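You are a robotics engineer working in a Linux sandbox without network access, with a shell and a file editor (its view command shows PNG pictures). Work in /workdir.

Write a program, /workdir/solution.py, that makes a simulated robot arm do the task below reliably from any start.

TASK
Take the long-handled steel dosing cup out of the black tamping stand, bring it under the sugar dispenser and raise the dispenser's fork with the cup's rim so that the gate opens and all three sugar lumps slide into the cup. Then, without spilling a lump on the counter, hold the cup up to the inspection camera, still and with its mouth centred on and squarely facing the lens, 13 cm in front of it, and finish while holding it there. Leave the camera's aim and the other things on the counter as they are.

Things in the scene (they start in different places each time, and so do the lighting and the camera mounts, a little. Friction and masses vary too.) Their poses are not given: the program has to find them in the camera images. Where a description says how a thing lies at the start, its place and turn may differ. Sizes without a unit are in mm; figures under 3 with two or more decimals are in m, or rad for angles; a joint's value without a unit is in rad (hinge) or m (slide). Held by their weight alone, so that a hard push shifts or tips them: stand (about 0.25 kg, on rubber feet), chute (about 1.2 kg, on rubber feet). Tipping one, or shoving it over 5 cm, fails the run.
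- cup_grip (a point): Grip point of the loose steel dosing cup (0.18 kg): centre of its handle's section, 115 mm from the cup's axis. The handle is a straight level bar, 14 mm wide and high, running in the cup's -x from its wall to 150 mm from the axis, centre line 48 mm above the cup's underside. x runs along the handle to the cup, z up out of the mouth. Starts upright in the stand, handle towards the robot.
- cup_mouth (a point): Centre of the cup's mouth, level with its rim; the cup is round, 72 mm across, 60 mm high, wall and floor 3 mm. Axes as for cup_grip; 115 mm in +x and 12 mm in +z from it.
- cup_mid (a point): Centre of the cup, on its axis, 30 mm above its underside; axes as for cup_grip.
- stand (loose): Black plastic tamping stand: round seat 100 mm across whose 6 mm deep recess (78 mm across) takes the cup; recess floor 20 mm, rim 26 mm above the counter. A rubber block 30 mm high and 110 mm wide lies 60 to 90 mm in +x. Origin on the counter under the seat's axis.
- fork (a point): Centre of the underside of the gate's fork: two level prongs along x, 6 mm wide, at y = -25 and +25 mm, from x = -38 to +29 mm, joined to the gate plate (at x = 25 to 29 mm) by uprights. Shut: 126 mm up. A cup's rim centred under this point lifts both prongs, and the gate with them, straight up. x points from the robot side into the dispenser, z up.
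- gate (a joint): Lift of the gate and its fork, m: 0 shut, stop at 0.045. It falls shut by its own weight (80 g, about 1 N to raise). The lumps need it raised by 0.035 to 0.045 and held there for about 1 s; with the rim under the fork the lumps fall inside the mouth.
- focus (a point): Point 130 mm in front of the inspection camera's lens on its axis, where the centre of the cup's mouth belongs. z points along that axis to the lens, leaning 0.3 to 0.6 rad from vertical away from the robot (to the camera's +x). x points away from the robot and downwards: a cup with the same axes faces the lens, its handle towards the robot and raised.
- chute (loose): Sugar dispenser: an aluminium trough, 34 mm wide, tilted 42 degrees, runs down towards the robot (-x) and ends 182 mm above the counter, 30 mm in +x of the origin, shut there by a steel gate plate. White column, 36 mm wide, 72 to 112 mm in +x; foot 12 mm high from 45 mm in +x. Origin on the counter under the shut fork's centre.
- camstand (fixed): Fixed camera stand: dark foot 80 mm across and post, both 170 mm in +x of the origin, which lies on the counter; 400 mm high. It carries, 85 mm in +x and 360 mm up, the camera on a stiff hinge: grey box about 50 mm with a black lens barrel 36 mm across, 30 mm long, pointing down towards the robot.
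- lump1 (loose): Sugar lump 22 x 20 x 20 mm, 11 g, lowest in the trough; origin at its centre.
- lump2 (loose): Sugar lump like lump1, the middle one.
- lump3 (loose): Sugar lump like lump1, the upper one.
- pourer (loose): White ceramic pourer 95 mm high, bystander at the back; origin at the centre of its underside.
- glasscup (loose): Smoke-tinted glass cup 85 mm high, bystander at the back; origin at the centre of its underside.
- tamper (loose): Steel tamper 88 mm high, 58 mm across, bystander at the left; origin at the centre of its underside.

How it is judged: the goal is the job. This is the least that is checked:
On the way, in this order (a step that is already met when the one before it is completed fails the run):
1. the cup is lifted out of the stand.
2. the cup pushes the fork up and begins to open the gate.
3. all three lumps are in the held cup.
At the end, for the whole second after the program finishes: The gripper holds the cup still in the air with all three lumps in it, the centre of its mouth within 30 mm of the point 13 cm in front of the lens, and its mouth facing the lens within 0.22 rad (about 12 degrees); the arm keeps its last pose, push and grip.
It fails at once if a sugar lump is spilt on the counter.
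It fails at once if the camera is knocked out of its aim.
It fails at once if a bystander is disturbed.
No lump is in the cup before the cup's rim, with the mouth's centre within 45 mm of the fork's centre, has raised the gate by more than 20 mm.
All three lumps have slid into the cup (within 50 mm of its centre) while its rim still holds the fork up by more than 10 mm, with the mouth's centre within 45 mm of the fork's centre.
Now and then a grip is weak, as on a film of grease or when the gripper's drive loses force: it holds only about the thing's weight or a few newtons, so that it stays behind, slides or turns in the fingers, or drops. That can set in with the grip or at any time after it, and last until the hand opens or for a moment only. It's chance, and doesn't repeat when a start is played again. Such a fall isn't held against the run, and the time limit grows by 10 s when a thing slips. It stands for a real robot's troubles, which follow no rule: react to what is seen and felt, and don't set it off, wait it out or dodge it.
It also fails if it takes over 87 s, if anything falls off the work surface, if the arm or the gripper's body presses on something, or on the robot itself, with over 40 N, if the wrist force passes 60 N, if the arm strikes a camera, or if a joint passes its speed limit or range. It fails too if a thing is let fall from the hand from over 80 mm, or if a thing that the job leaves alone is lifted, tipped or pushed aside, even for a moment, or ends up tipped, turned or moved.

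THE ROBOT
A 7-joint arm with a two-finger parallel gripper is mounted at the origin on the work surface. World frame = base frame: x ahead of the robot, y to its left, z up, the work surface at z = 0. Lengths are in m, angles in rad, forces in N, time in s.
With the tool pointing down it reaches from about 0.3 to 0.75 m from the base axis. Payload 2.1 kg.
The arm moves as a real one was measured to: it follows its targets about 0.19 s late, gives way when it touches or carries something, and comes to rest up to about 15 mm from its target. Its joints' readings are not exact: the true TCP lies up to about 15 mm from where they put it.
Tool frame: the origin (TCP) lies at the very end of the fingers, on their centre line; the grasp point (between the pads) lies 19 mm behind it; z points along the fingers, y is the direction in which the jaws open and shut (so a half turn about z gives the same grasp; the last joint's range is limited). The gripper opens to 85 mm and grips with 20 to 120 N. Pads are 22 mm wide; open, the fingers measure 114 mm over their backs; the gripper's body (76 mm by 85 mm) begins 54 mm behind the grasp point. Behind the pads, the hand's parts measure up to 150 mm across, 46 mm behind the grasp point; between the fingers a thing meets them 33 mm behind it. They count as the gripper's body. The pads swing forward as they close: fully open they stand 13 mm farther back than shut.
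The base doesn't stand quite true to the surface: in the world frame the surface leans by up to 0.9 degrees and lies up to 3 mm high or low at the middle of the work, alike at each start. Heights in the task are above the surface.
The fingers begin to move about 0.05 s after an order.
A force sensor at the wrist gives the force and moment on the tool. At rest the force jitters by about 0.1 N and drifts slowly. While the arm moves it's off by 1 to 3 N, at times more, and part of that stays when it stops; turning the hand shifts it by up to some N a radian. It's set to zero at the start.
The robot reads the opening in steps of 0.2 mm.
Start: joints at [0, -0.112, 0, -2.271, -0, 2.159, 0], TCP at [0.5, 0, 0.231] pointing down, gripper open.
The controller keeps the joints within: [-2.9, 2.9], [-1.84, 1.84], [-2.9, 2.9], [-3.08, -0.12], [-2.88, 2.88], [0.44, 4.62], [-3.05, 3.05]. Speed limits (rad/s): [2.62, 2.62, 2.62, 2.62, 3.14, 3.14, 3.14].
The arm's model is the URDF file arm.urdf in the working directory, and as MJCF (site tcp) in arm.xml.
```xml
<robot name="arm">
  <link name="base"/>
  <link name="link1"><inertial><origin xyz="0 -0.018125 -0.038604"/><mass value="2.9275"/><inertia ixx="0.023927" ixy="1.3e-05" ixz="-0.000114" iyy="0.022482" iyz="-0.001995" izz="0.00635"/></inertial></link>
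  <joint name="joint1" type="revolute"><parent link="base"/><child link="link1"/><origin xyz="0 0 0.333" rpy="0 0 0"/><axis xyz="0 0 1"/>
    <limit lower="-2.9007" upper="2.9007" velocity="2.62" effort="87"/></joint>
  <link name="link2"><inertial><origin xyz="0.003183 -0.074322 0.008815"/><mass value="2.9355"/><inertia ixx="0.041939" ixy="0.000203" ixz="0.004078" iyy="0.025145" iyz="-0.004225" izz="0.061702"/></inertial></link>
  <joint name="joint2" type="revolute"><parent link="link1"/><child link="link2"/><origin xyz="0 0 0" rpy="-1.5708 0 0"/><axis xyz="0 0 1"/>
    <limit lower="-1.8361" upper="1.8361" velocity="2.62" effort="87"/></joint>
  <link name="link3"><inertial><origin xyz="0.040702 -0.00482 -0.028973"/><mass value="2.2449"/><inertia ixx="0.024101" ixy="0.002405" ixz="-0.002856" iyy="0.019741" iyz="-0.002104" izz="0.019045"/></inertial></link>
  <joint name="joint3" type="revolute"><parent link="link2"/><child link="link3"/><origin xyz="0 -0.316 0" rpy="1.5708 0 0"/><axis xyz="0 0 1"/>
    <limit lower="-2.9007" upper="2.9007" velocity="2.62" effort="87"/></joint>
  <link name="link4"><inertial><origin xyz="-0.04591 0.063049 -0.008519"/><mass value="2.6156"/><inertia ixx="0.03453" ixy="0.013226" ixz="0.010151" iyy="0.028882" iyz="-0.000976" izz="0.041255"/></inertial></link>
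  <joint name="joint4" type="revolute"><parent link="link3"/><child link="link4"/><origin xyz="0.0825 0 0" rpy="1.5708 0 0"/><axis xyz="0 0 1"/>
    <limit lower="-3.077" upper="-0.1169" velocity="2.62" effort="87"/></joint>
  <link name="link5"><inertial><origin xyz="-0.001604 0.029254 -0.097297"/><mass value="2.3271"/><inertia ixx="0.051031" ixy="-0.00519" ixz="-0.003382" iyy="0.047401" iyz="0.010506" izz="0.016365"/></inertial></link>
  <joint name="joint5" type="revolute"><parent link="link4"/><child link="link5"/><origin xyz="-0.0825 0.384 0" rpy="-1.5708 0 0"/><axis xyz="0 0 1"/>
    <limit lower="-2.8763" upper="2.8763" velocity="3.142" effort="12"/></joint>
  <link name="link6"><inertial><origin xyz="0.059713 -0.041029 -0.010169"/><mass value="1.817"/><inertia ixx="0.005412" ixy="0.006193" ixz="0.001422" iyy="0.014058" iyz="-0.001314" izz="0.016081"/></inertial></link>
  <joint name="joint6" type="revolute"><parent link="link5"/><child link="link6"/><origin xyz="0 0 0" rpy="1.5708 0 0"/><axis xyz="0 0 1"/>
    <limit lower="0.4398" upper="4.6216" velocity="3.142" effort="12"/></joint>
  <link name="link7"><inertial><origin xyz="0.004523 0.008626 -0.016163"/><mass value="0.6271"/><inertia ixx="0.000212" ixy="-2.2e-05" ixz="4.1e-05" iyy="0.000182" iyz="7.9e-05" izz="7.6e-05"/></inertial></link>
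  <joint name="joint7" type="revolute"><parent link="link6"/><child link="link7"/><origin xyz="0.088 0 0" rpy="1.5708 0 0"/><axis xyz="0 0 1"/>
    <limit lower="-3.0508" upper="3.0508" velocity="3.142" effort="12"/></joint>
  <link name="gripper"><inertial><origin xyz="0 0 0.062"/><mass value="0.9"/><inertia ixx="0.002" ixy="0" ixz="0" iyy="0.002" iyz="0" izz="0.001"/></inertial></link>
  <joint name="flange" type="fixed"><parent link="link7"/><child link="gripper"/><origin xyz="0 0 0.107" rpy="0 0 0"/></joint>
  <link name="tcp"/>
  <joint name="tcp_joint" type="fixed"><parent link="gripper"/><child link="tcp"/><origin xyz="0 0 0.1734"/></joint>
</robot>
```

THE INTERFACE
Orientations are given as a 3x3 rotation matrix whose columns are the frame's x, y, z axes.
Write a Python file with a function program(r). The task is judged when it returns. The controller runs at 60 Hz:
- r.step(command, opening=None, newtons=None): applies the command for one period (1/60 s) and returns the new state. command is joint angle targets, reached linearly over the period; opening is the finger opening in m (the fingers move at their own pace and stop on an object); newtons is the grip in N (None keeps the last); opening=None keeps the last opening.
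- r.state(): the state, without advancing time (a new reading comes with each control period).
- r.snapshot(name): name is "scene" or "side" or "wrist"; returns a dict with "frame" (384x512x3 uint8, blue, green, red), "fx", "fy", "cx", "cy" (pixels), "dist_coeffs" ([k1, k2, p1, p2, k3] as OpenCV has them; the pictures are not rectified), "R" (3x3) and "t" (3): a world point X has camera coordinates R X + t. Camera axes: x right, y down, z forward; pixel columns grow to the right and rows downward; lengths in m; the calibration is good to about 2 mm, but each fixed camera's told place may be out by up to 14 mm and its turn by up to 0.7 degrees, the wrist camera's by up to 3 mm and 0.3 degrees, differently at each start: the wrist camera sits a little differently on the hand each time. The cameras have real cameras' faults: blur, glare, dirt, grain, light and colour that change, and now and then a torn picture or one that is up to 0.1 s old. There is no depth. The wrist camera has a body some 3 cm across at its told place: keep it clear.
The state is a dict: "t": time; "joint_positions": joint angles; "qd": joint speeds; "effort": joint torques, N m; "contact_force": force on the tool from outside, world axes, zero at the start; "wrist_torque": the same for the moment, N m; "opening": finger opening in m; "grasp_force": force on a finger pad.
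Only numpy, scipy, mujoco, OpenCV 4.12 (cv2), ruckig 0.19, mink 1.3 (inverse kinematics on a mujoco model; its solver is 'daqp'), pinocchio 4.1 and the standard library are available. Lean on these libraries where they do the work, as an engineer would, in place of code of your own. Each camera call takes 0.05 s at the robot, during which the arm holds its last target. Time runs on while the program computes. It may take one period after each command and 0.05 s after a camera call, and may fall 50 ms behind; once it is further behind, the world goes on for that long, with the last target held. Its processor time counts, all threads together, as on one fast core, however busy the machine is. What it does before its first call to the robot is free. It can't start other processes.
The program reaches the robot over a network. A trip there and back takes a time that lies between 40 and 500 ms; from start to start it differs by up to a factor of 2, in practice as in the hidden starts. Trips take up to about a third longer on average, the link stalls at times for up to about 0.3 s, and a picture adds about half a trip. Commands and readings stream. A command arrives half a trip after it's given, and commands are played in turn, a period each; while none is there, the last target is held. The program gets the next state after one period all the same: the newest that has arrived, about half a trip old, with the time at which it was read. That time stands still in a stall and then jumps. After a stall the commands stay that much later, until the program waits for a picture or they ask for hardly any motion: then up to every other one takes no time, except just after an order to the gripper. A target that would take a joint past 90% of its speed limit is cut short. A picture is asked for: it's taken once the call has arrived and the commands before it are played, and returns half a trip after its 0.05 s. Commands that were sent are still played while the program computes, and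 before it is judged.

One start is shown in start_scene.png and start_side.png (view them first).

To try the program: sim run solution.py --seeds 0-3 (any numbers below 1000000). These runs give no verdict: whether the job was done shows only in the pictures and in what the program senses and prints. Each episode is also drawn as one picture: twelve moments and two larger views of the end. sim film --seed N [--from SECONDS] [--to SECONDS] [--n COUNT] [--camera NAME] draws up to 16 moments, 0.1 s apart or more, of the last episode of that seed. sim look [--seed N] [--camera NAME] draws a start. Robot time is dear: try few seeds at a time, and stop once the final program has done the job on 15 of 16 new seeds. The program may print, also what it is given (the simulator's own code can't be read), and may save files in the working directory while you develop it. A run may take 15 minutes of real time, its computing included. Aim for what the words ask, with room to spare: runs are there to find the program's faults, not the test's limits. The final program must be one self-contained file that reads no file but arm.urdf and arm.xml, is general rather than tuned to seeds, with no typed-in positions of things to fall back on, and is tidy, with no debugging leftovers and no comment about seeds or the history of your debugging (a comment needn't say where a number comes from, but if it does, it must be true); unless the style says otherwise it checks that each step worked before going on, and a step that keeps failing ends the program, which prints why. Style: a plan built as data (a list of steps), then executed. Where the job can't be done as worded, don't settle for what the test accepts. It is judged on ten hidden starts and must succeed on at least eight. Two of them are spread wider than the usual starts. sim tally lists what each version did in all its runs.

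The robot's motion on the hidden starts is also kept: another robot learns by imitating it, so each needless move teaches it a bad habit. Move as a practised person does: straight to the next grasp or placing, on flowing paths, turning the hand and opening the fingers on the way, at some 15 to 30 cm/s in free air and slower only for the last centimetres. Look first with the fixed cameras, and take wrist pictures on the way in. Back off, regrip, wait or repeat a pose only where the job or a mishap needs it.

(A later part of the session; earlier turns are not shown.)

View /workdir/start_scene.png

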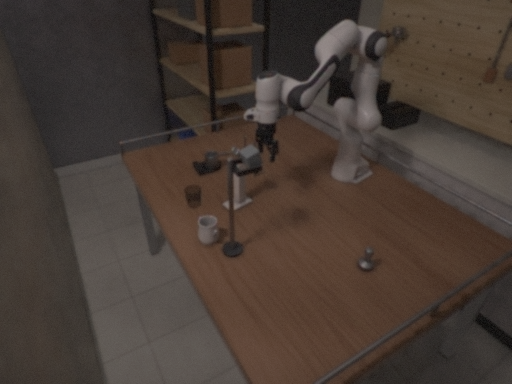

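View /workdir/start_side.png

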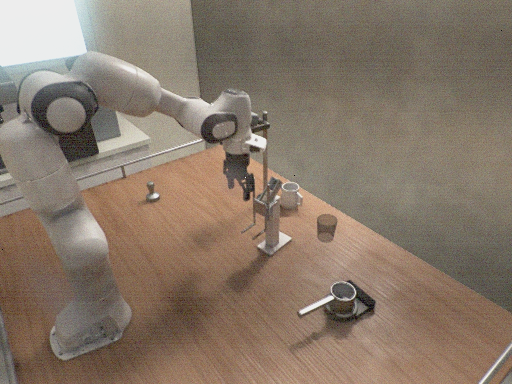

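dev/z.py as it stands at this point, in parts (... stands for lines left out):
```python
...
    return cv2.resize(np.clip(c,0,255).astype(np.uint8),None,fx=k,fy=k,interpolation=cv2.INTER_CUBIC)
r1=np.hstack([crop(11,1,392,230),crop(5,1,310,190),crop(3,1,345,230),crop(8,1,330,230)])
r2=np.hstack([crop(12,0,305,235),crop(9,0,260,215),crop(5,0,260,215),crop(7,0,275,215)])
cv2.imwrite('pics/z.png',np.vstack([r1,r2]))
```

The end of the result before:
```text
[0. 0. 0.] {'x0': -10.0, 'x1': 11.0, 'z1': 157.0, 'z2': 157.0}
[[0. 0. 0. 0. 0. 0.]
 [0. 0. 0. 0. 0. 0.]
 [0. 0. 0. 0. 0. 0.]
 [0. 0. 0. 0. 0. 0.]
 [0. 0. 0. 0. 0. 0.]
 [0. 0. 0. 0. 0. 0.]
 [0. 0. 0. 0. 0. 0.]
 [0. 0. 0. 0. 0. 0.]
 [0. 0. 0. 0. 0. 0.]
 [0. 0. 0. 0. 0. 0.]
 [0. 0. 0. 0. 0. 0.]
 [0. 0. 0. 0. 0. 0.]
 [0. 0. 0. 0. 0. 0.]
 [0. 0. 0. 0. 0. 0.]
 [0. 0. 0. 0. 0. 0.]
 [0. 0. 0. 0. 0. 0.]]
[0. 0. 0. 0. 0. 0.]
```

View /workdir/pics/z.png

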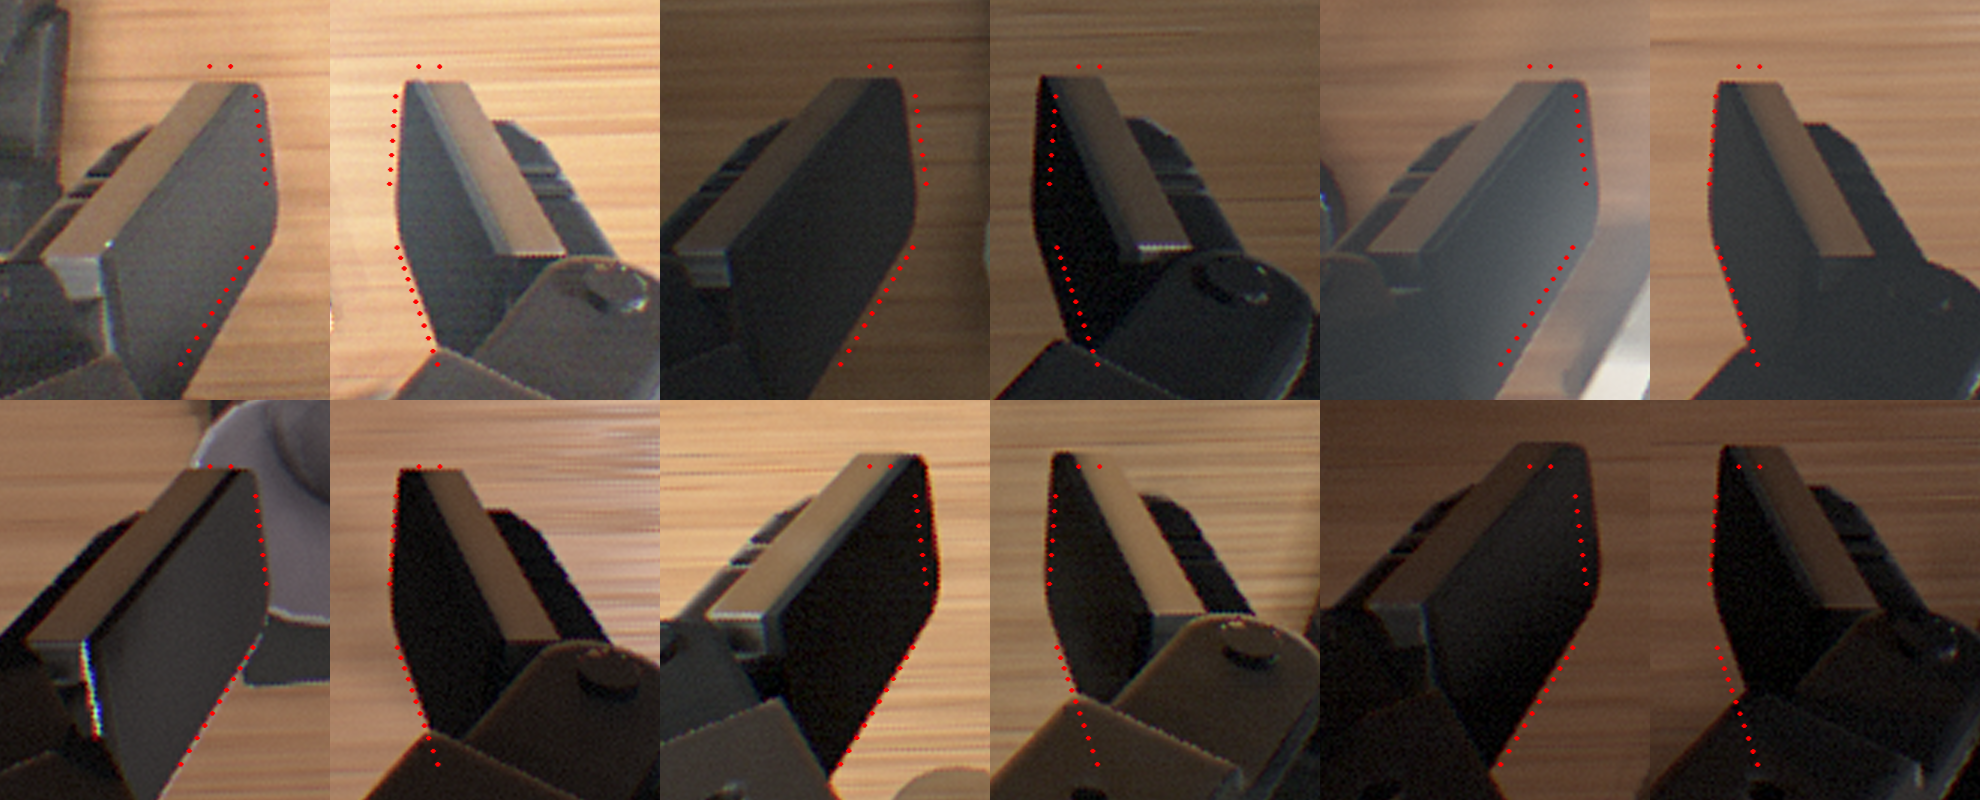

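```bash
cd /workdir; cat > solution.py <<'E'
"""Take the dosing cup, fill it at the sugar dispenser and hold it up to the inspection camera.

Scene fits wireframes of the things to the pictures, Arm follows smooth paths, and Job holds the steps
that PLAN, at the end of the file, puts in order. Poses are 4x4 matrices; the cup's frame is that of its mouth.
"""
from collections import deque, namedtuple

import cv2
import mink
import mujoco
import numpy as np
from ruckig import InputParameter, OutputParameter, Result, Ruckig
from scipy.interpolate import BPoly, CubicSpline
from scipy.ndimage import gaussian_filter1d, minimum_filter1d
from scipy.optimize import least_squares
from scipy.spatial.transform import Rotation

cv2.setNumThreads(1)

MM = 1e-3
PERIOD = 1 / 60
AXES = np.eye(3)
UP = AXES[2]


class Failed(Exception):
    """A step did not do what it should."""


def pose(position=(0, 0, 0), yaw=0.0, pitch=0.0):
    matrix = np.eye(4)
    matrix[:3, :3], matrix[:3, 3] = Rotation.from_euler("ZY", [yaw, pitch]).as_matrix(), position
    return matrix


def shifted(frame, offset):
    """The frame moved by an offset in world axes."""
    return pose(offset) @ frame


def heading(frame):
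    return np.arctan2(-frame[0, 1], frame[1, 1])


def ease(u):
    u = np.clip(u, 0, 1)
    return u * u * (3 - 2 * u)


def body_pose(data, name):
    matrix, body = np.eye(4), data.body(name)
    matrix[:3, :3], matrix[:3, 3] = body.xmat.reshape(3, 3), body.xpos
    return matrix


# ---------------------------------------------------------------- shapes

SLIDE, HINGE = mujoco.mjtJoint.mjJNT_SLIDE, mujoco.mjtJoint.mjJNT_HINGE
BOX, CYLINDER, CAPSULE = mujoco.mjtGeom.mjGEOM_BOX, mujoco.mjtGeom.mjGEOM_CYLINDER, mujoco.mjtGeom.mjGEOM_CAPSULE
SOLID, HULL, LINE, ABSENT = range(4)     # geom groups: a hull only hides things, a line is only seen


def box(x0, x1, y0, y1, z0, z1, group=SOLID):
    low, high = MM * np.array([x0, y0, z0]), MM * np.array([x1, y1, z1])
    return dict(type=BOX, pos=(low + high) / 2, size=np.maximum(abs(high - low) / 2, 1e-5), group=group)


def pair(x0, x1, y0, y1, z0, z1, group=SOLID):
    return [box(x0, x1, side * y0, side * y1, z0, z1, group) for side in (-1, 1)]


def drum(radius, z0, z1, group=SOLID):
    return dict(type=CYLINDER, pos=[0, 0, MM * (z0 + z1) / 2], group=group,
                size=[MM * radius, max(MM * (z1 - z0) / 2, 1e-5), 0])


def limb(radius, start, end):
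    return dict(type=CAPSULE, fromto=MM * np.r_[start, end], size=[MM * radius, 0, 0], group=HULL)


def rigid(shift, turn):
    """Six freedoms with the given standard deviations."""
    spread = np.r_[np.broadcast_to(shift, 3), np.broadcast_to(turn, 3)]
    return [(SLIDE if k < 3 else HINGE, k % 3, spread[k]) for k in range(6)]


BOWL = [drum(36, -60, 0), drum(33, 0, 0, LINE)]
HANDLE = [box(-150, -36, -6.7, 6.7, -18.7, -5.3), dict(drum(9.5, 0, 4), pos=[-0.152, 0, -0.012], quat=[1, 0, 1, 0])]
ON_COUNTER = [(SLIDE, 0, 0.05), (SLIDE, 1, 0.05), (HINGE, 2, 0.3)]

# Name, parent, place in the parent (mm), freedoms (kind, axis, standard deviation) and parts (mm).
# Sizes that the task doesn't give were measured in close wrist pictures.
BODIES = [
    ("counter", "world", (500, 0, 0), [(SLIDE, 2, 0.002), (HINGE, 0, 0.008), (HINGE, 1, 0.008)], []),
    ("stand", "counter", (0, 0, 0), ON_COUNTER,
     [drum(50, 1, 26), drum(39, 26, 26, LINE), box(60, 90, -55, 55, 1, 30), box(14, 60, -55, 55, 1, 15)]),
    ("cup", "stand", (0, 0, 80), rigid((0.001, 0.001, 0.0003), (0.002, 0.002, 0.2)), BOWL),
    ("handle", "cup", (0, 0, 0), [], HANDLE),
    ("column", "counter", (0, 0, 0), ON_COUNTER, []),
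    ("chute", "column", (-100, 0, 0), [],
     [box(45, 165, -35, 35, 3.5, 12), box(72, 112, -18, 18, 12, 213)] + pair(31.5, 35.5, 27, 35, 164, 304)),
    ("trough", "chute", (30, 0, 182), [], [box(0, 124, -17, 17, -4, 24)]),
    ("gate", "chute", (0, 0, 126), [(SLIDE, 2, 1e-5)],
     [box(25, 29, -28, 28, 54, 104)] + pair(-38, 29, 22, 28, 0, 4.5) + pair(25, 29, 22, 28, 4.5, 54)),
    ("post", "counter", (0, 0, 0), ON_COUNTER, [drum(40, 0, 10), drum(9, 10, 400)]),
    ("bracket", "post", (-85, 0, 360), [], [box(61, 77, -32, 32, -10, 10)] + pair(-13, 77, 32, 40, -10, 10)),
    ("head", "bracket", (0, 0, 0), [(HINGE, 1, 0.12)], [box(-24, 24, -28, 28, 0, 55), drum(18, -30, 0)]),
    ("pads", "gripper", (0, 0, 0), [], pair(-10, -10, 43, 50, 157, 157, LINE)
     + pair(-8, 8, 42.7, 42.7, 157, 157, LINE) + pair(11, 11, 42.7, 42.7, 134, 152, LINE)),
    ("grip", "gripper", (0, 0, 0), rigid((0.002, 0.0003, 0.002), (0.004, 0.015, 0.004)), []),
    ("held", "grip", (115, 0, 12), [], BOWL + HANDLE),
    ("side", "world", (0, 0, 0), rigid(0.007, 0.006), []),
    ("scene", "world", (0, 0, 0), rigid(0.007, 0.006), []),
    ("wrist", "gripper", (0, 0, 0), rigid(0.002, 0.003), []),
]
ARM_HULL = {
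    "world": [limb(95, (-20, 0, 0), (0, 0, 60)), limb(70, (0, 0, 60), (0, 0, 333))],
    "link2": [limb(68, (0, 0, -65), (0, 0, 65)), limb(66, (0, 0, 0), (0, -270, 0))],
    "link4": [limb(62, (0, 0, -55), (0, 0, 55)), limb(62, (0, 0, 0), (-82, 110, 0))],
    "link5": [limb(60, (0, 0, -270), (0, 15, -180)), limb(48, (0, 30, -180), (0, 80, 0))],
    "link6": [limb(54, (0, 0, -10), (0, 0, 60)), limb(50, (88, 38, 0), (88, -60, 0))],
    "link7": [limb(32, (0, 0, 80), (42, 42, 80))],
    "gripper": [drum(42, 0, 95, HULL), limb(22, (0, -45, 95), (0, 45, 95)), limb(16, (0, 0, 100), (0, 0, 160))],
}
# Each thing as the pieces (groups of bodies) that are laid over a picture as one.
PIECES = {"stand": [("stand",)], "cup": [("cup",), ("handle",)], "column": [("chute", "trough", "gate")],
          "post": [("post",), ("bracket", "head")], "held": [("held",)], "pads": [("pads",)]}
# For the search: the foot's radius, whether it is dark (-1) or white (1), and the bodies that stand on it.
FOOTPRINTS = {"stand": (0.06, -1, ("stand", "cup", "handle")), "column": (0.045, 1, ("chute", "trough", "gate")),
              "post": (0.04, -1, ("post", "bracket", "head"))}
HEAD_TILT = 0.45
JOINT_OFFSET = [0.007, 0.007, 0.007, 0.008, 0.014, 0.014, 0.014]
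JOINT_PLAY = [0.001, 0.001, 0.001, 0.001, 0.002, 0.002, 0.002]
EDGE_STEP = 0.006
EDGE_NOISE = 1.2     # pixels; generous, as neighbouring samples err alike


def edge_samples(kind, size):
    """Rows of point, tangent and flank along a part's edges. A drum's flanks depend on where it is seen from."""
    def along(half):
        count = round(2 * half / EDGE_STEP)
        return half * ((2 * np.arange(count) + 1) / max(count, 1) - 1)

    def sides(half):
        return (half, -half) if half > 0.1 * MM else (0,)

    rows = []
    if kind == BOX:
        for a, b, c in ((0, 1, 2), (1, 2, 0), (2, 0, 1)):
            rows += [np.r_[u * AXES[a] + v * AXES[b] + w * AXES[c], AXES[a], 0]
                     for v in sides(size[b]) for w in sides(size[c]) for u in along(size[a])]
    else:
        rows += [[size[0] * np.cos(a), size[0] * np.sin(a), z, -np.sin(a), np.cos(a), 0, 0]
                 for z in sides(size[1]) for a in along(np.pi * size[0]) / size[0]]
        rows += [[0, 0, z, 0, 0, 1, flank] for flank in sides(size[0]) for z in along(size[1])]
    return np.array(rows)


# ---------------------------------------------------------------- pictures

class Picture:
    """A rectified picture as maps of brightness and redness in units of their noise."""

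    def __init__(self, name, shot, joints):
        self.name, self.joints = name, joints
        self.focal, self.centre = np.array([shot["fx"], shot["fy"]]), np.array([shot["cx"], shot["cy"]])
        frame = shot["frame"]
        if np.any(shot["dist_coeffs"]):
            matrix = np.array([[shot["fx"], 0, shot["cx"]], [0, shot["fy"], shot["cy"]], [0, 0, 1]])
            frame = cv2.undistort(frame, matrix, np.asarray(shot["dist_coeffs"], float))
        self.frame = frame
        self.size = np.array(frame.shape[1::-1])
        light = cv2.GaussianBlur(frame.astype(np.float32), (0, 0), 0.6)
        light = cv2.log(light + np.float32(0.15 * light[::8, ::8].mean() + 1))
        maps = cv2.transform(light, np.float32([[0.2, 0.5, 0.3], [-1, 0, 1]]))
        grain = np.median(abs(maps[1::4, 1::4] - maps[:-1:4, 1::4]), axis=(0, 1))
        self.grain = np.hypot(grain, np.float32([0.012, 0.008]))
        self.maps = maps / self.grain

        # Edge directions as (cos 2a, sin 2a) of the normal, faded where edges are faint.
        self.scale = 2 if name == "wrist" else 1
        maps = cv2.pyrDown(self.maps) if name == "wrist" else self.maps
        gx, gy = (cv2.Sobel(maps, cv2.CV_32F, *order, scale=1 / 8) for order in ((1, 0), (0, 1)))
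        xx, yy, xy = (product[..., 0] + product[..., 1] for product in (gx * gx, gy * gy, gx * gy))
        field = cv2.GaussianBlur(cv2.merge([xx - yy, 2 * xy, xx + yy]), (0, 0), 0.7)
        energy = 0.5 * field[..., 2] + 0.5 * cv2.blur(field[..., 2], (5, 5)) + 6
        self.border = 40
        self.directions = cv2.copyMakeBorder(field[..., :2] / energy[..., None], *[self.border] * 4,
                                             cv2.BORDER_CONSTANT)

    def slide(self, outline, reach):
        """An outline's agreement with the picture for each shift within reach, and those shifts."""
        n = round(reach / self.scale)
        windows = np.lib.stride_tricks.sliding_window_view(self.directions, (2 * n + 1, 2 * n + 1), axis=(0, 1))
        u, v = np.round(outline.pixels / self.scale).astype(int).T + self.border - n
        nx, ny = outline.normals.T
        wanted = np.float32(outline.weights * [nx * nx - ny * ny, 2 * nx * ny]).T
        steps = self.scale * np.arange(-n, n + 1)
        return np.tensordot(wanted, windows[v, u], 2).ravel(), np.dstack(np.meshgrid(steps, steps)).reshape(-1, 2)

    def edges(self, outline, reach):
        """Distance along each normal to the clearest edge within reach, and how far to trust it (0 to 1)."""
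        steps = np.arange(-reach - 1, reach + 1.1, 0.5)
        tangents = outline.normals[:, ::-1] * (-1, 1)
        profile = 0
        for aside in (-1.2, 0, 1.2):
            grid = np.float32((outline.pixels + aside * tangents)[:, None] + steps[:, None] * outline.normals[:, None])
            profile = profile + cv2.remap(self.maps, grid, None, cv2.INTER_LINEAR, borderMode=cv2.BORDER_REPLICATE) / 3
        slope, steps = np.linalg.norm(profile[:, 2:] - profile[:, :-2], axis=2), steps[2:-2]
        before, here, after = slope[:, :-2], slope[:, 1:-1], slope[:, 2:]
        trust = here ** 2 / (here ** 2 + 9) * (here >= before) * (here >= after)
        pick = np.arange(len(slope)), (trust * here ** 0.25 * np.exp(-(steps / reach) ** 2)).argmax(axis=1)
        before, here, after = before[pick], here[pick], after[pick]
        fraction = np.clip((before - after) / (2 * (before - 2 * here + after) - 1e-6), -0.5, 0.5)
        return steps[pick[1]] + 0.5 * fraction, trust[pick]


# ---------------------------------------------------------------- what is where

Outline = namedtuple("Outline", "points bodies pixels normals weights")


def distinct(spots, apart=0.04):
    kept = []
    for spot in spots:
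        if all(np.linalg.norm(np.subtract(spot, other)) > apart for other in kept):
            kept.append(np.array(spot))
    return kept


class Scene:
    """A wireframe model of the things, the arm and the cameras.

    All that is unknown (the things' places, the errors of the cameras and of the joints' readings) is a joint of
    this model. An iterated Kalman filter fits them together to the edges in the pictures. Its state is the
    model's joints (for the arm, the offsets of the readings), followed by the arm's play at its present pose."""

    def __init__(self):
        spec = mujoco.MjSpec.from_file("arm.xml")
        for name, parent, place, freedoms, parts in BODIES:
            body = spec.body(parent).add_body(name=name, pos=MM * np.array(place), mass=1, inertia=[1, 1, 1],
                                              ipos=UP, explicitinertial=True)
            for kind, axis, _ in freedoms:
                body.add_joint(type=kind, axis=AXES[axis])
            for part in parts:
                body.add_geom(**part)
        for name, parts in ARM_HULL.items():
            for part in parts:
                spec.body(name).add_geom(**part)
        self.model = model = spec.compile()
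        self.data = mujoco.MjData(model)
        self.mount("trough", pose(model.body("trough").pos, pitch=-np.radians(42)))
        self.mount("head", pose(pitch=HEAD_TILT))

        self.spread = np.r_[JOINT_OFFSET, np.zeros(model.nq - 7), JOINT_PLAY]
        for name, _, _, freedoms, _ in BODIES:
            self.spread[self.freedoms(name)] = [freedom[2] for freedom in freedoms]
        self.mean, self.cov = np.zeros(model.nq + 7), np.diag(self.spread ** 2)
        self.moves = np.zeros((model.nbody, model.nq))
        for body in range(1, model.nbody):
            self.moves[body] = self.moves[model.body_parentid[body]] + (model.jnt_bodyid == body)
        self.groups = model.geom_group.copy()
        self.samples = {geom: edge_samples(model.geom_type[geom], model.geom_size[geom])
                        for geom in np.flatnonzero(self.groups != HULL)}
        self.set_holding(False)

    @property
    def offsets(self):
        """What to add to the joints' readings."""
        return self.mean[:7] + self.mean[-7:]

    def freedoms(self, name):
        return np.flatnonzero(self.model.jnt_bodyid == self.model.body(name).id)

    def geoms(self, bodies):
        return np.flatnonzero(np.isin(self.model.geom_bodyid, [self.model.body(name).id for name in bodies]))

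    def mount(self, name, frame):
        body = self.model.body(name)
        body.pos[:] = frame[:3, 3]
        mujoco.mju_mat2Quat(body.quat, frame[:3, :3].ravel())

    def set_holding(self, holding):
        self.holding = holding
        self.model.geom_group[:] = self.groups
        self.model.geom_group[self.geoms(("cup", "handle") if holding else ("held",))] = ABSENT

    def forget(self, which, spread=None):
        """Make the given unknowns independent of all else, with the given or their first uncertainty."""
        self.cov[which] = self.cov[:, which] = 0
        self.cov[which, which] = (self.spread[which] if spread is None else np.asarray(spread)) ** 2

    def arrange(self, joints):
        self.data.qpos[:] = self.mean[:-7]
        self.data.qpos[:7] = joints + self.offsets
        mujoco.mj_kinematics(self.model, self.data)

    def frame(self, name):
        return body_pose(self.data, name)

    def project(self, picture, points):
        camera = self.frame(picture.name)
        local = (points - camera[:3, 3]) @ camera[:3, :3]
        return local[:, :2] / np.maximum(local[:, 2:], 0.01) * picture.focal + picture.centre

    def unhidden(self, picture, points):
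        """Which of the points the camera can see."""
        eye = self.frame(picture.name)[:3, 3].copy()
        u, v = self.project(picture, points).T
        seen = (u > 3) & (v > 3) & (u < picture.size[0] - 4) & (v < picture.size[1] - 4)
        if picture.name == "wrist":      # the fingers fill the foot of the picture, but for the gap between them
            by_hand = np.linalg.norm(points - eye, axis=1) < 0.165
            seen &= (v < 238) | ((by_hand | ((v < 335) & (abs(u - 222) < 100))) & (not self.holding))
        rays = points[seen] - eye
        lengths = np.linalg.norm(rays, axis=1)
        hit, distance = np.zeros(len(rays), np.int32), np.zeros(len(rays))
        opaque = np.array([1, picture.name != "wrist", 0, 0, 0, 0], np.uint8)
        mujoco.mj_multiRay(self.model, self.data, eye, (rays / lengths[:, None]).ravel(), opaque, 1, -1,
                           hit, distance, None, len(rays), mujoco.mjMAXVAL)
        seen[seen] = (hit < 0) | (distance > lengths - MM)
        return seen

    def outline(self, picture, bodies):
        """The visible edges of the given bodies as they stand."""
        eye = self.frame(picture.name)[:3, 3]
        parts = []
        for geom in self.geoms(bodies):
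            rows, centre, axes = self.samples[geom], self.data.geom_xpos[geom], self.data.geom_xmat[geom].reshape(3, 3)
            local = rows[:, :3]
            if self.model.geom_type[geom] == CYLINDER:
                x, y, _ = (eye - centre) @ axes
                sine = min(self.model.geom_size[geom, 0] / np.hypot(x, y), 1)
                local = local + (np.outer(rows[:, 6], [-y, x, 0]) * np.sqrt(1 - sine ** 2)
                                 + np.outer(abs(rows[:, 6]), [x, y, 0]) * sine) / np.hypot(x, y)
            parts.append((centre + local @ axes.T, rows[:, 3:6] @ axes.T,
                          np.full(len(rows), self.model.geom_bodyid[geom])))
        points, tangents, owners = map(np.concatenate, zip(*parts))
        seen = self.unhidden(picture, points)
        pixels = self.project(picture, points[seen])
        along = self.project(picture, (points + EDGE_STEP * tangents)[seen]) - pixels
        length = np.linalg.norm(along, axis=1) + 1e-9
        return Outline(points[seen], owners[seen], pixels, along[:, ::-1] * (-1, 1) / length[:, None],
                       np.minimum(length / 4, 2))

    def jacobian(self, picture, outline):
        """How an outline's pixels move with the state: (sample, pixel axis, state)."""
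        camera = self.frame(picture.name)
        local = (outline.points - camera[:3, 3]) @ camera[:3, :3]
        slope = np.stack([camera[:3, k] - np.outer(local[:, k] / local[:, 2], camera[:3, 2]) for k in (0, 1)], axis=1)
        slope *= (picture.focal / local[:, 2:])[..., None]
        hinge = (self.model.jnt_type == HINGE)[:, None]
        spin = self.data.xaxis * hinge
        drift = np.where(hinge, np.cross(self.data.xanchor, spin), self.data.xaxis)
        motion = slope @ drift.T + np.cross(outline.points[:, None], slope) @ spin.T
        motion *= (self.moves[outline.bodies] - self.moves[self.model.body(picture.name).id])[:, None]
        return np.concatenate([motion, motion[..., :7]], axis=2)

    def place(self, thing, spot, yaw):
        self.mean[self.freedoms(thing)] = *(spot - self.model.body("counter").pos[:2]), yaw

    def likely_spots(self, picture, radius, shade, count=4):
        """Places on the counter where a picture shows a grey patch of the given size and shade."""
        cell = 0.008
        x, y = np.meshgrid(np.arange(0.1, 1.1, cell), np.arange(-0.75, 0.75, cell))
        pixels = np.float32(self.project(picture, np.c_[x.ravel(), y.ravel(), np.full(x.size, 0.012)]))
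        maps = cv2.remap(picture.maps * picture.grain, pixels.reshape(*x.shape, 2), None, cv2.INTER_LINEAR)
        patch = cv2.GaussianBlur(maps @ np.float32([0.6 * shade, -1]), (0, 0), 0.45 * radius / cell)
        score = cv2.morphologyEx(patch, cv2.MORPH_TOPHAT, np.ones((25, 25)))
        reach = np.hypot(x, y)
        peaks = (patch == cv2.dilate(patch, np.ones((9, 9)))) & (reach > 0.3) & (reach < 1) & (abs(y) < 1.5 * x)
        spots = np.c_[x[peaks], y[peaks], np.full(peaks.sum(), 0.03)][np.argsort(-score[peaks])]
        return spots[self.unhidden(picture, spots)][:count, :2]

    def rate(self, pictures, thing, spot, yaw, reach):
        """How well the pictures show the thing near this pose: (score, x, y, yaw), with the place put right."""
        self.place(thing, spot, yaw)
        self.arrange(pictures[0].joints)
        views = []
        for picture in pictures:
            outline = self.outline(picture, FOOTPRINTS[thing][2])
            score, shifts = picture.slide(outline, reach)
            score = score - 2 * (shifts ** 2).sum(axis=1) / reach ** 2 - 0.2 * outline.weights.sum()
            probe = self.project(picture, np.r_[spot, 0.06] + 0.01 * np.array([0 * UP, AXES[0], AXES[1]]))
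            shift = np.linalg.solve((probe[1:] - probe[0]).T / 0.01, shifts[score.argmax()])
            views.append((score.max(), *(spot + shift)))
        return sum(view[0] for view in views), *max(views)[1:], yaw

    def search(self, pictures):
        """Find each thing anywhere on the counter. Returns how well each one matches."""
        for thing in FOOTPRINTS:
            self.place(thing, (-9, 0), 0)
            self.forget(self.freedoms(thing))
        scores = {}
        for thing, (radius, shade, _) in FOOTPRINTS.items():
            self.arrange(pictures[0].joints)
            spots = distinct(np.vstack([self.likely_spots(picture, radius, shade) for picture in pictures]))
            rough = [max(self.rate(pictures, thing, spot, yaw, 18) for yaw in (-0.45, 0, 0.45)) for spot in spots]
            spots = distinct([match[1:3] for match in sorted(rough, reverse=True)])[:2]
            scores[thing], *spot, yaw = max(self.rate(pictures, thing, spot, yaw, 10)
                                            for spot in spots for yaw in np.arange(-1.05, 1.1, 0.15))
            self.place(thing, spot, yaw)
        return scores

    def align(self, pictures, pieces):
        """Bring the state close by sliding each piece's outline over each picture as far as it may be off."""
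        cov = self.cov
        for piece in pieces:
            for picture in pictures:
                self.arrange(picture.joints)
                outline = self.outline(picture, piece)
                if outline.weights.sum() < 8:
                    continue
                slope = np.average(self.jacobian(picture, outline), axis=0, weights=outline.weights)
                expected = slope @ cov @ slope.T + 2 * np.eye(2)
                reach = np.clip(3 * np.sqrt(expected.diagonal().max()), 4, 60 if picture.name == "wrist" else 16)
                score, shifts = picture.slide(outline, reach)
                odds = (6 * score / np.sqrt(outline.weights.sum())
                        - np.sum(shifts @ np.linalg.inv(expected) * shifts, axis=1) / 2)
                best, chance = shifts[odds.argmax()], np.exp(odds - odds.max())
                doubt = (shifts - best).T * chance @ (shifts - best) / chance.sum() + np.eye(2)
                gain = cov @ slope.T @ np.linalg.inv(slope @ cov @ slope.T + doubt)
                self.mean = self.mean + gain @ best
                cov = cov - gain @ slope @ cov

    def update(self, pictures, things):
        """Fit the state to pictures taken at one arm pose. Returns the share of each thing's edges that match."""
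        self.mean[-7:] = 0
        self.forget(np.arange(-7, 0))
        prior, information = self.mean.copy(), np.linalg.inv(self.cov)
        pieces = [piece for thing in things for piece in PIECES[thing]]
        self.align(pictures, pieces)
        for reach in (4, 2.5, 2, 1.5):
            found = []
            for picture in pictures:
                self.arrange(picture.joints)
                outline = self.outline(picture, sum(pieces, ()))
                if len(outline.points):
                    found.append((np.einsum("na,nas->ns", outline.normals, self.jacobian(picture, outline)),
                                  *picture.edges(outline, reach * (1.5 if picture.name == "wrist" else 1)),
                                  outline.weights, outline.bodies))
            if not found:
                self.mean = prior
                return dict.fromkeys(things, 0)
            rows, gaps, trust, weights, owners = map(np.concatenate, zip(*found))
            step = np.zeros(len(prior))
            for _ in range(3):
                fits = trust / (1 + ((gaps - rows @ step) / (0.45 * reach)) ** 2)
                weighted = rows.T * (weights * fits / EDGE_NOISE ** 2)
                total = information + weighted @ rows
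                step = np.linalg.solve(total, weighted @ gaps + information @ (prior - self.mean))
            self.mean = self.mean + step
        self.cov = np.linalg.inv(total)
        self.arrange(pictures[-1].joints)
        shares = {}
        for thing in things:
            own = np.isin(owners, [self.model.body(name).id for name in sum(PIECES[thing], ())])
            shares[thing] = weights[own] @ fits[own] / (weights[own].sum() + 5)
        return shares

    def obstacles(self):
        """Centres, axes, half sizes and roundness of the solid parts that stand on the counter."""
        geoms = self.geoms(("stand", "chute", "trough", "gate", "post", "bracket", "head"))
        geoms = geoms[self.groups[geoms] == SOLID]
        round_ = self.model.geom_type[geoms] == CYLINDER
        size = self.model.geom_size[geoms]
        return (self.data.geom_xpos[geoms], self.data.geom_xmat[geoms].reshape(-1, 3, 3),
                np.where(round_[:, None], size[:, [0, 0, 1]], size), round_)


# ---------------------------------------------------------------- paths

# Balls (x, y, z, radius in mm) that cover the hand, in the flange's frame, and the cup, in its own.
HAND_BALLS = [(0, 0, -120, 56), (0, 0, -60, 50), (42, 42, -28, 34), (0, 0, 0, 46), (0, 0, 50, 46), (-74, -12, 28, 26),
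              (0, -42, 95, 33), (0, 42, 95, 33)]
OPEN_BALLS = [(0, side * 50, z, 16) for side in (-1, 1) for z in (125, 150)]
SHUT_BALLS = [(0, 0, 130, 28), (0, 0, 158, 20)]
CUP_BALLS = ([(24 * np.cos(a), 24 * np.sin(a), z, 14) for a in np.arange(8) * np.pi / 4 for z in (-13, -47)]
             + [(x, 0, -12, 9) for x in (-55, -80, -145)])
CLEARANCE = 0.028
SHOULDER = np.array([0, 0, 0.333])
WRIST_RANGE = 0.23, 0.69     # distances from the shoulder at which the elbow has room both ways


def wrist_distance(flanges):
    """Distance from the shoulder to the wrist's centre for flange poses, with the elbow above."""
    tool = flanges[..., :3, 2]
    out = flanges[..., :3, 3] - 0.107 * tool - SHOULDER
    across = out - np.sum(out * tool, axis=-1, keepdims=True) * tool
    return np.linalg.norm(out - 0.088 * across / np.linalg.norm(across, axis=-1, keepdims=True), axis=-1)


def clearances(obstacles, points, radii):
    """For points (pose, ball, 3): the gap between each obstacle and the nearest ball, as (obstacle, pose)."""
    centres, axes, halves, round_ = obstacles
    local = abs((points.reshape(1, -1, 3) - centres[:, None]) @ axes)
    local[round_, :, 0] = np.hypot(local[round_, :, 0], local[round_, :, 1])
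    local[round_, :, 1] = 0
    x, y, z = np.moveaxis(local - halves[:, None], 2, 0)
    gap = np.sqrt(np.maximum(x, 0) ** 2 + np.maximum(y, 0) ** 2 + np.maximum(z, 0) ** 2)
    gap += np.minimum(np.maximum(np.maximum(x, y), z), 0)
    return (gap.reshape(len(centres), *points.shape[:2]) - radii).min(axis=2)


def between(start, goal, positions, turned):
    """Poses at the given positions, turned by the given shares from the start's attitude to the goal's."""
    turn = Rotation.from_matrix(goal[:3, :3] @ start[:3, :3].T).as_rotvec()
    poses = np.tile(np.eye(4), (len(positions), 1, 1))
    poses[:, :3, :3] = Rotation.from_rotvec(np.outer(turned, turn)).as_matrix() @ start[:3, :3]
    poses[:, :3, 3] = positions
    return poses


def straight(start, goal, count=40):
    u = np.linspace(0, 1, count)
    return between(start, goal, start[:3, 3] + np.outer(u, goal[:3, 3] - start[:3, 3]), u)


def sidle(start, goal, done):
    """A vertical move that makes up the sideways and angular difference in its first share `done`."""
    u = np.linspace(0, 1, 60)
    share = ease(u / done)
    return between(start, goal, start[:3, 3] + np.c_[share, share, u] * (goal[:3, 3] - start[:3, 3]), share)


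def route(start, goal, leave, arrive, tool, balls, obstacles):
    """A short smooth curve clear of the obstacles and within reach, with the given end tangents."""
    first, last = start[:3, 3], goal[:3, 3]
    chord = last - first - arrive - leave
    u = np.linspace(0, 1, 25)
    frames = between(start, goal, np.zeros((len(u), 3)), ease((u - 0.05) / 0.9))
    flanges = frames @ np.linalg.inv(tool)
    cloud = balls[:, :3] @ np.swapaxes(flanges[:, :3, :3], 1, 2) + flanges[:, None, :3, 3]

    def curve(bend, u):
        inner = [first + leave + chord / 3 + bend[:3], last - arrive - chord / 3 + bend[3:]]
        return BPoly(np.array([first, first + leave, *inner, last - arrive, last])[:, None], [0, 1])(u)

    def costs(bend):
        positions = curve(bend, u)
        gaps = clearances(obstacles, cloud + positions[:, None], balls[:, 3])
        gone, left = (np.linalg.norm(positions - end, axis=1) for end in (first, last))
        wanted = np.minimum(CLEARANCE, np.minimum(gaps[:, :1] + 0.3 * gone, gaps[:, -1:] + 0.05 * left))
        moved = flanges.copy()
        moved[:, :3, 3] += positions
        reach = wrist_distance(moved)
        return np.r_[0.1 * bend, np.maximum(wanted - gaps, 0).max(axis=0), reach - np.clip(reach, *WRIST_RANGE)]

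    back = -(first + last) * (1, 1, 0) / np.linalg.norm((first + last)[:2])
    bend = least_squares(costs, np.tile(0.1 * back, 2), x_scale=0.05, diff_step=1e-3, ftol=0.01, max_nfev=12).x
    u = np.linspace(0, 1, 120)
    return between(start, goal, curve(bend, u), ease((u - 0.05) / 0.9))


# ---------------------------------------------------------------- the arm

# The servo as identified from test moves: springs and dampers at the joints and at the flange, and dry friction.
JOINT_SPRING, FLANGE_SPRING = np.array([40, 30, 50, 25, 35, 25, 10]), np.repeat([400, 15], 3)
JOINT_DAMPER, FLANGE_DAMPER = np.array([4, 6, 5, 5, 3, 2, 1]), np.repeat([37, 2], 3)
FRICTION = np.array([0.75, 0.95, 0.62, 0.85, 0.85, 0.8, 0.35])
FRICTION_TRAVEL = 0.004     # rad over which a joint's friction is reversed
GRIP_FORCE, OPEN = 110, 0.085


class Arm:
    """Follows paths, leading each target by what the soft servo needs to get there."""

    def __init__(self):
        self.model = mujoco.MjModel.from_xml_path("arm.xml")
        self.data = mujoco.MjData(self.model)
        self.flange = self.model.body("gripper").id
        self.configuration = mink.Configuration(self.model)
        self.reach_task = mink.FrameTask("gripper", "body", position_cost=1, orientation_cost=0.3)
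        self.elbow_task = mink.PostureTask(self.model, cost=[0, 0, 0.01, 0, 0.003, 0, 0])
        self.elbow_task.set_target(np.zeros(7))
        self.limits = [mink.ConfigurationLimit(self.model, min_distance_from_limits=0.06)]
        self.sliding, self.bias = np.zeros(7), np.zeros(7)
        self.load = np.zeros(3), 0.0
        self.history = deque(maxlen=600)
        self.guard = None

    def connect(self, robot):
        self.robot = robot
        self.state = robot.state()
        self.wanted = self.joints.copy()

    @property
    def joints(self):
        return np.asarray(self.state["joint_positions"])

    def flange_pose(self, joints):
        self.data.qpos[:] = joints
        mujoco.mj_kinematics(self.model, self.data)
        return body_pose(self.data, "gripper")

    def solve(self, flange, seed, rounds):
        self.configuration.update(seed)
        self.reach_task.set_target(mink.SE3.from_matrix(flange))
        for _ in range(rounds):
            velocity = mink.solve_ik(self.configuration, [self.reach_task, self.elbow_task], 1, "daqp",
                                     damping=1e-5, limits=self.limits)
            self.configuration.integrate_inplace(velocity, 1)
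        return self.configuration.q

    def springs(self, joints):
        """The servo's stiffness and damping at these joint angles, and the flange's Jacobian."""
        self.data.qpos[:] = joints
        mujoco.mj_fwdPosition(self.model, self.data)
        jacobian = np.zeros((6, 7))
        mujoco.mj_jacBody(self.model, self.data, jacobian[:3], jacobian[3:], self.flange)
        return (np.diag(JOINT_SPRING) + jacobian.T * FLANGE_SPRING @ jacobian,
                np.diag(JOINT_DAMPER) + jacobian.T * FLANGE_DAMPER @ jacobian, jacobian)

    def send(self, joints, speed=np.zeros(7), acceleration=np.zeros(7), opening=None):
        change = np.clip((joints - self.wanted + 0.05 * PERIOD * acceleration) / FRICTION_TRAVEL, -0.25, 0.25)
        self.sliding = np.clip(self.sliding + change, -1, 1)
        self.wanted = joints
        stiffness, damping, jacobian = self.springs(joints)
        inertia = np.zeros(7)
        mujoco.mj_mulM(self.model, self.data, inertia, acceleration)
        lever = self.data.xmat[self.flange].reshape(3, 3) @ self.load[0]
        carried = jacobian.T @ np.r_[UP, np.cross(lever, UP)] * self.load[1]
        torque = inertia + damping @ speed + FRICTION * self.sliding + self.bias + carried
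        target = np.clip(joints + np.linalg.solve(stiffness, torque), *(self.model.jnt_range + (0.03, -0.03)).T)
        self.state = self.robot.step(target, opening, None if opening is None else GRIP_FORCE)
        if not self.history or self.state["t"] > self.history[-1]["t"]:
            self.history.append(self.state)
        if self.guard:
            self.guard()

    def hold(self, seconds, opening=None):
        for _ in range(round(seconds / PERIOD)):
            self.send(self.wanted, opening=opening)
            opening = None

    def recent(self, key, seconds):
        return np.array([state[key] for state in self.history if state["t"] > self.state["t"] - seconds])

    def follow(self, poses, tool, offsets, speeds, watch=None, opening=None):
        """Move a frame fixed to the flange through poses, no faster than the speeds given for them.

        `watch` is called each period, and may return the index of the pose at which to stop instead."""
        steps = np.diff(poses[:, :3, 3], axis=0)
        turns = Rotation.from_matrix(poses[1:, :3, :3] @ np.swapaxes(poses[:-1, :3, :3], 1, 2)).magnitude()
        lengths = np.hypot(np.linalg.norm(steps, axis=1), 0.2 * turns) + 1e-7
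        bending = np.linalg.norm(np.gradient(steps / lengths[:, None], axis=0), axis=1) / lengths
        speeds = np.minimum(np.broadcast_to(speeds, len(poses))[1:], np.sqrt(0.6 / (bending + 1e-6)))
        clock = np.r_[0, np.cumsum(lengths / gaussian_filter1d(minimum_filter1d(speeds, 7), 4, mode="nearest"))]

        knots = np.linspace(0, clock[-1], max(4, round(clock[-1] / 0.1)))
        flanges = CubicSpline(clock, poses @ np.linalg.inv(tool))(knots)
        path = [self.wanted + offsets]
        for flange in flanges:
            flange[:3, :3] = Rotation.from_matrix(flange[:3, :3]).as_matrix()
            path.append(self.solve(flange, path[-1], 3))
        if np.linalg.norm(self.flange_pose(path[-1])[:3, 3] - flanges[-1, :3, 3]) > 0.006:
            raise Failed("the pose is out of reach")
        path = np.array(path[1:]) - offsets
        path = CubicSpline(knots, path + np.outer(1 - ease(knots / knots[-1]), self.wanted - path[0]))

        timer, now, then = Ruckig(1, PERIOD), InputParameter(1), OutputParameter(1)
        now.max_velocity, now.max_acceleration, now.max_jerk = [1], [3], [16]
        now.target_position = [clock[-1]]
        result = Result.Working
        while result == Result.Working:
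            result = timer.update(now, then)
            then.pass_to_input(now)
            s, rate, gain = then.new_position[0], then.new_velocity[0], then.new_acceleration[0]
            self.send(path(s), path(s, 1) * rate, path(s, 2) * rate ** 2 + path(s, 1) * gain, opening)
            opening = None
            stop = watch and watch()
            if stop is not None:
                now.target_position = [np.interp(stop, np.arange(len(clock)), clock)]

    def settle(self, limit=0.6):
        """Hold until the readings show the arm at rest."""
        self.hold(0.1)
        for _ in range(round(limit / PERIOD)):
            if abs(self.state["qd"]).max() < 0.015:
                break
            self.hold(PERIOD)


# ---------------------------------------------------------------- the job

GRASP = pose((0, 0, 0.1544)) @ np.diag([1, -1, -1, 1])     # grasp point on the flange, z towards the wrist
GRIP_IN_CUP = pose((-0.115, 0, -0.012))
CUP_WEIGHT = 1.8
HOVER = 0.11
UNDER_FORK = 0.018
GATE_LIFT = 0.040
FAST, CAREFUL = 0.27, 0.12


class Job:
    def __init__(self):
        self.scene, self.arm = Scene(), Arm()
        self.lean = 0.3

    def look(self, cameras):
        pictures = []
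        for name in cameras:
            shot = self.arm.robot.snapshot(name)
            self.arm.state = self.arm.robot.state()
            told = np.eye(4)
            told[:3, :3], told[:3, 3] = shot["R"].T, -shot["R"].T @ shot["t"]
            if name != "wrist":
                self.scene.mount(name, told)
            elif not self.arm.history:
                self.scene.mount(name, np.linalg.inv(self.arm.flange_pose(self.arm.joints)) @ told)
            pictures.append(Picture(name, shot, self.arm.joints))
        return pictures

    def where(self, name, joints=None):
        self.scene.arrange(self.arm.joints if joints is None else joints)
        return self.scene.frame(name)

    def tool(self):
        """The frame that paths move, on the flange: the held cup or else the grasp point."""
        return np.linalg.inv(self.where("gripper")) @ self.where("held") if self.scene.holding else GRASP

    def planned(self):
        """Where the tool was last sent."""
        return self.where("gripper", self.arm.wanted) @ self.tool()

    def move(self, poses, speeds, watch=None, opening=None):
        self.arm.follow(poses, self.tool(), self.scene.offsets, speeds, watch, opening)

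    def travel(self, goal, lead_out, leave, arrive, slow):
        """Go straight by lead_out at the slow speed, and on from there along a clear curve."""
        start, tool = self.planned(), self.tool()
        balls = MM * np.array(HAND_BALLS + (SHUT_BALLS if self.scene.holding else OPEN_BALLS))
        if self.scene.holding:
            cup = MM * np.array(CUP_BALLS)
            balls = np.r_[balls, np.c_[cup[:, :3] @ tool[:3, :3].T + tool[:3, 3], cup[:, 3]]]
        clear = shifted(start, lead_out)
        line = straight(start, clear, round(np.linalg.norm(lead_out) / 0.002) + 1)[:-1]
        curve = route(clear, goal, leave, arrive, tool, balls, self.scene.obstacles())
        self.move(np.r_[line, curve], np.r_[np.full(len(line), slow), np.full(len(curve), FAST)])

    def grasp_pose(self):
        return self.where("cup") @ GRIP_IN_CUP @ pose(pitch=-self.lean)

    def fork_pose(self, lift):
        return self.where("chute") @ pose((0.002, 0, 0.126 + lift))

    def focus_pose(self):
        return self.where("head") @ pose((0, 0, -0.16))

    def find_things(self):
        pictures = self.look(("side", "scene", "wrist"))
        scores = self.scene.search(pictures[:2])
        self.scene.update(pictures[:2], ("stand", "cup", "column", "post"))
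        self.scene.update(pictures[2:], ("pads", "stand", "cup", "column", "post"))
        cups = np.array([self.where("cup"), self.fork_pose(-UNDER_FORK), self.fork_pose(GATE_LIFT), self.focus_pose()])

        def strain(lean):
            reach = wrist_distance(cups @ GRIP_IN_CUP @ pose(pitch=-lean) @ np.linalg.inv(GRASP))
            return abs(reach - np.clip(reach, WRIST_RANGE[0] + 0.015, WRIST_RANGE[1] - 0.015)).max() - 0.01 * lean

        self.lean = min(np.arange(0.05, 0.36, 0.025), key=strain)

    def come_over_handle(self):
        goal = shifted(self.grasp_pose(), HOVER * UP)
        way = goal[:3, 3] - self.planned()[:3, 3]
        self.travel(goal, 0 * UP, way / 12, way / 12 - 0.015 * UP, FAST)
        self.arm.settle()
        self.scene.update(self.look(("wrist",)), ("pads", "stand", "cup", "column", "post"))

    def grip_handle(self):
        self.move(sidle(self.planned(), self.grasp_pose(), 0.7), 0.16, opening=0.045)
        self.arm.hold(0.1, opening=0)
        pictures = self.look(("side", "scene"))
        self.scene.update(pictures, ("stand", "cup", "column", "post"))
        self.arm.hold(0.1)
        in_hand = np.linalg.inv(self.where("gripper") @ GRASP) @ self.where("cup") @ GRIP_IN_CUP
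        self.scene.mount("grip", GRASP @ pose(in_hand[:3, 3] * (1, 0, 1), pitch=np.arcsin(-in_hand[2, 0])))
        self.scene.set_holding(True)
        self.arm.load = (self.tool() @ (-0.015, 0, -0.03, 1))[:3], CUP_WEIGHT

    def carry_to_fork(self):
        goal = self.fork_pose(-UNDER_FORK)
        way = goal[:3, 3] - self.planned()[:3, 3]
        self.travel(goal, 0.018 * UP, 0.03 * UP, way / 10 + 0.03 * goal[:3, 0], CAREFUL)
        self.arm.settle()
        self.scene.update(self.look(("side", "scene", "wrist")), ("column", "held", "stand", "post"))

    def raise_gate(self):
        self.move(sidle(self.planned(), self.fork_pose(GATE_LIFT), 0.3), 0.045)
        self.arm.hold(1.5)
        self.scene.mean[self.scene.freedoms("gate")] = GATE_LIFT
        self.scene.forget(self.scene.freedoms("gate"), 0.004)
        self.scene.update(self.look(("side", "scene")), ("column", "held", "stand", "post"))
        self.scene.mean[self.scene.freedoms("gate")] = 0
        self.scene.forget(self.scene.freedoms("gate"))

    def carry_to_camera(self):
        goal, fork = self.focus_pose(), self.fork_pose(0)
        drop = self.planned()[2, 3] - fork[2, 3] + 0.006
        way = goal[:3, 3] - fork[:3, 3]
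        self.travel(goal, -drop * UP, -0.02 * UP, way / 10 + 0.02 * goal[:3, 0], 0.09)
        self.arm.settle()
        self.scene.update(self.look(("side", "scene", "wrist")), ("column", "held", "stand", "post"))
        self.arm.hold(0.5)


PLAN = [Job.find_things, Job.come_over_handle, Job.grip_handle, Job.carry_to_fork, Job.raise_gate, Job.carry_to_camera]


def program(r):
    job = Job()
    job.arm.connect(r)
    for step in PLAN:
        step(job)
E
cat > dev/mock.py <<'E'
"""offline stand-in for the robot: the identified servo only, with the start pictures of a seed; no contacts"""
import sys,time; sys.path.insert(0,'/workdir')
import numpy as np, mujoco, solution as S
from kin import *
class Mock:
    def __init__(s,seed):
        s.pics={n:p for n,p,_ in L(f's{seed}')[:3]}; s.m=mujoco.MjModel.from_xml_path('arm.xml'); s.m.opt.timestep=1/600; s.m.opt.gravity[:]=0
        s.m.dof_frictionloss[:]=S.FRICTION; s.m.opt.noslip_iterations=5; s.m.dof_damping[:]=S.JOINT_DAMPER
        s.d=mujoco.MjData(s.m); s.d.qpos[:]=Q0; s.q=[Q0]*8; s.log=[]; s.cpu=[]; s.last=time.process_time(); s.op=.085
    def state(s): return dict(t=s.d.time,joint_positions=s.d.qpos.copy(),qd=s.d.qvel.copy(),opening=s.op,grasp_force=0,wrist_torque=np.zeros(3),contact_force=np.zeros(3))
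    def adv(s,c):
        s.q.append(np.array(c)); a,b=s.q[-8],s.q[-7]; J=np.zeros((6,7))
        for i in range(10):
            mujoco.mj_step1(s.m,s.d); mujoco.mj_jacBody(s.m,s.d,J[:3],J[3:],8); e=a+(b-a)*(i+1)/10-s.d.qpos
            s.d.qfrc_applied[:]=S.JOINT_SPRING*e+J.T@(S.FLANGE_SPRING*(J@e)-S.FLANGE_DAMPER*(J@s.d.qvel))
            l=s.job.arm.load; s.d.qfrc_applied[:]-=J.T@np.r_[S.UP,np.cross(s.d.xmat[8].reshape(3,3)@l[0],S.UP)]*l[1]
            mujoco.mj_step2(s.m,s.d)
        j=s.job; tool=j.tool(); sc=j.scene; F=j.where('gripper',s.d.qpos)
        b=S.MM*np.array(S.HAND_BALLS+(S.SHUT_BALLS if sc.holding else S.OPEN_BALLS))
        if sc.holding:
            cup=S.MM*np.array(S.CUP_BALLS); b=np.r_[b,np.c_[cup[:,:3]@tool[:3,:3].T+tool[:3,3],cup[:,3]]]
        g=S.clearances(sc.obstacles(),(b[:,:3]@F[:3,:3].T+F[:3,3])[None],b[:,3])[:,0]
        s.log.append((s.d.time,s.d.qpos.copy(),s.d.qvel.copy(),np.array(c),(F@tool)[:3,3],g,s.phase,(F@S.GRASP)[:3,3]))
    def step(s,c,o=None,n=None):
        s.cpu.append(time.process_time()-s.last); s.adv(c); s.last=time.process_time(); return s.state()
    def snapshot(s,n):
        for i in range(13): s.adv(s.q[-1])
        s.last=time.process_time(); return s.pics[n]
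if __name__=='__main__':
  from viz import sheet
  ims=[]
  for seed in range(16):
    r=Mock(seed); job=r.job=S.Job(); job.arm.connect(r); out=''
    for st in S.PLAN:
        r.phase=st.__name__; st(job); job.scene.update=lambda *a:None
        out+=f' {r.d.time:.1f}s e{1000*np.linalg.norm(job.planned()[:3,3]-r.log[-1][4]):.1f}'
    Q=np.array([l[1] for l in r.log]); V=np.array([l[2] for l in r.log]); P=np.array([l[4] for l in r.log]); G=np.array([l[5] for l in r.log]); ph=np.array([l[6] for l in r.log])
    print(seed,f'lean {job.lean:.2f}',out,'lim %.2f'%np.minimum(Q-M.jnt_range[:,0],M.jnt_range[:,1]-Q).min(),'v %.2f'%abs(V).max(),'cpu',np.round([c for c in r.cpu if c>.016],2),
      'gap',[int(1000*G[ph==p][k:,3:].min()) for p,k in(('come_over_handle',0),('carry_to_fork',0),('carry_to_camera',90))])
    im=np.full((500,500,3),255,np.uint8); top=lambda p:np.int32(np.c_[250-p[:,1]*500,330-(p[:,0]-.3)*500]); sid=lambda p:np.int32(np.c_[250-p[:,1]*500,499-p[:,2]*380])
    sc=job.scene
    for g in sc.geoms(("stand","chute","trough","gate","post","bracket","head")):
        X=sc.samples[g][:,:3]@sc.data.geom_xmat[g].reshape(3,3).T+sc.data.geom_xpos[g]
        for u in np.r_[top(X),sid(X)].clip(0,499): im[u[1],u[0]]=90
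    for p,c in(('come_over_handle',(200,0,0)),('grip_handle',(200,0,0)),('carry_to_fork',(0,150,0)),('carry_to_camera',(0,0,220))):
        for u in np.r_[top(P[ph==p][::3]),sid(P[ph==p][::3])]: cv2.circle(im,tuple(u),1,c,-1)
    cv2.putText(im,str(seed),(5,25),0,.8,(0,0,0),2); ims.append(im)
  sheet('pics/z.png',ims,4)
E
export OMP_NUM_THREADS=1 OPENBLAS_NUM_THREADS=1; python dev/mock.py
```

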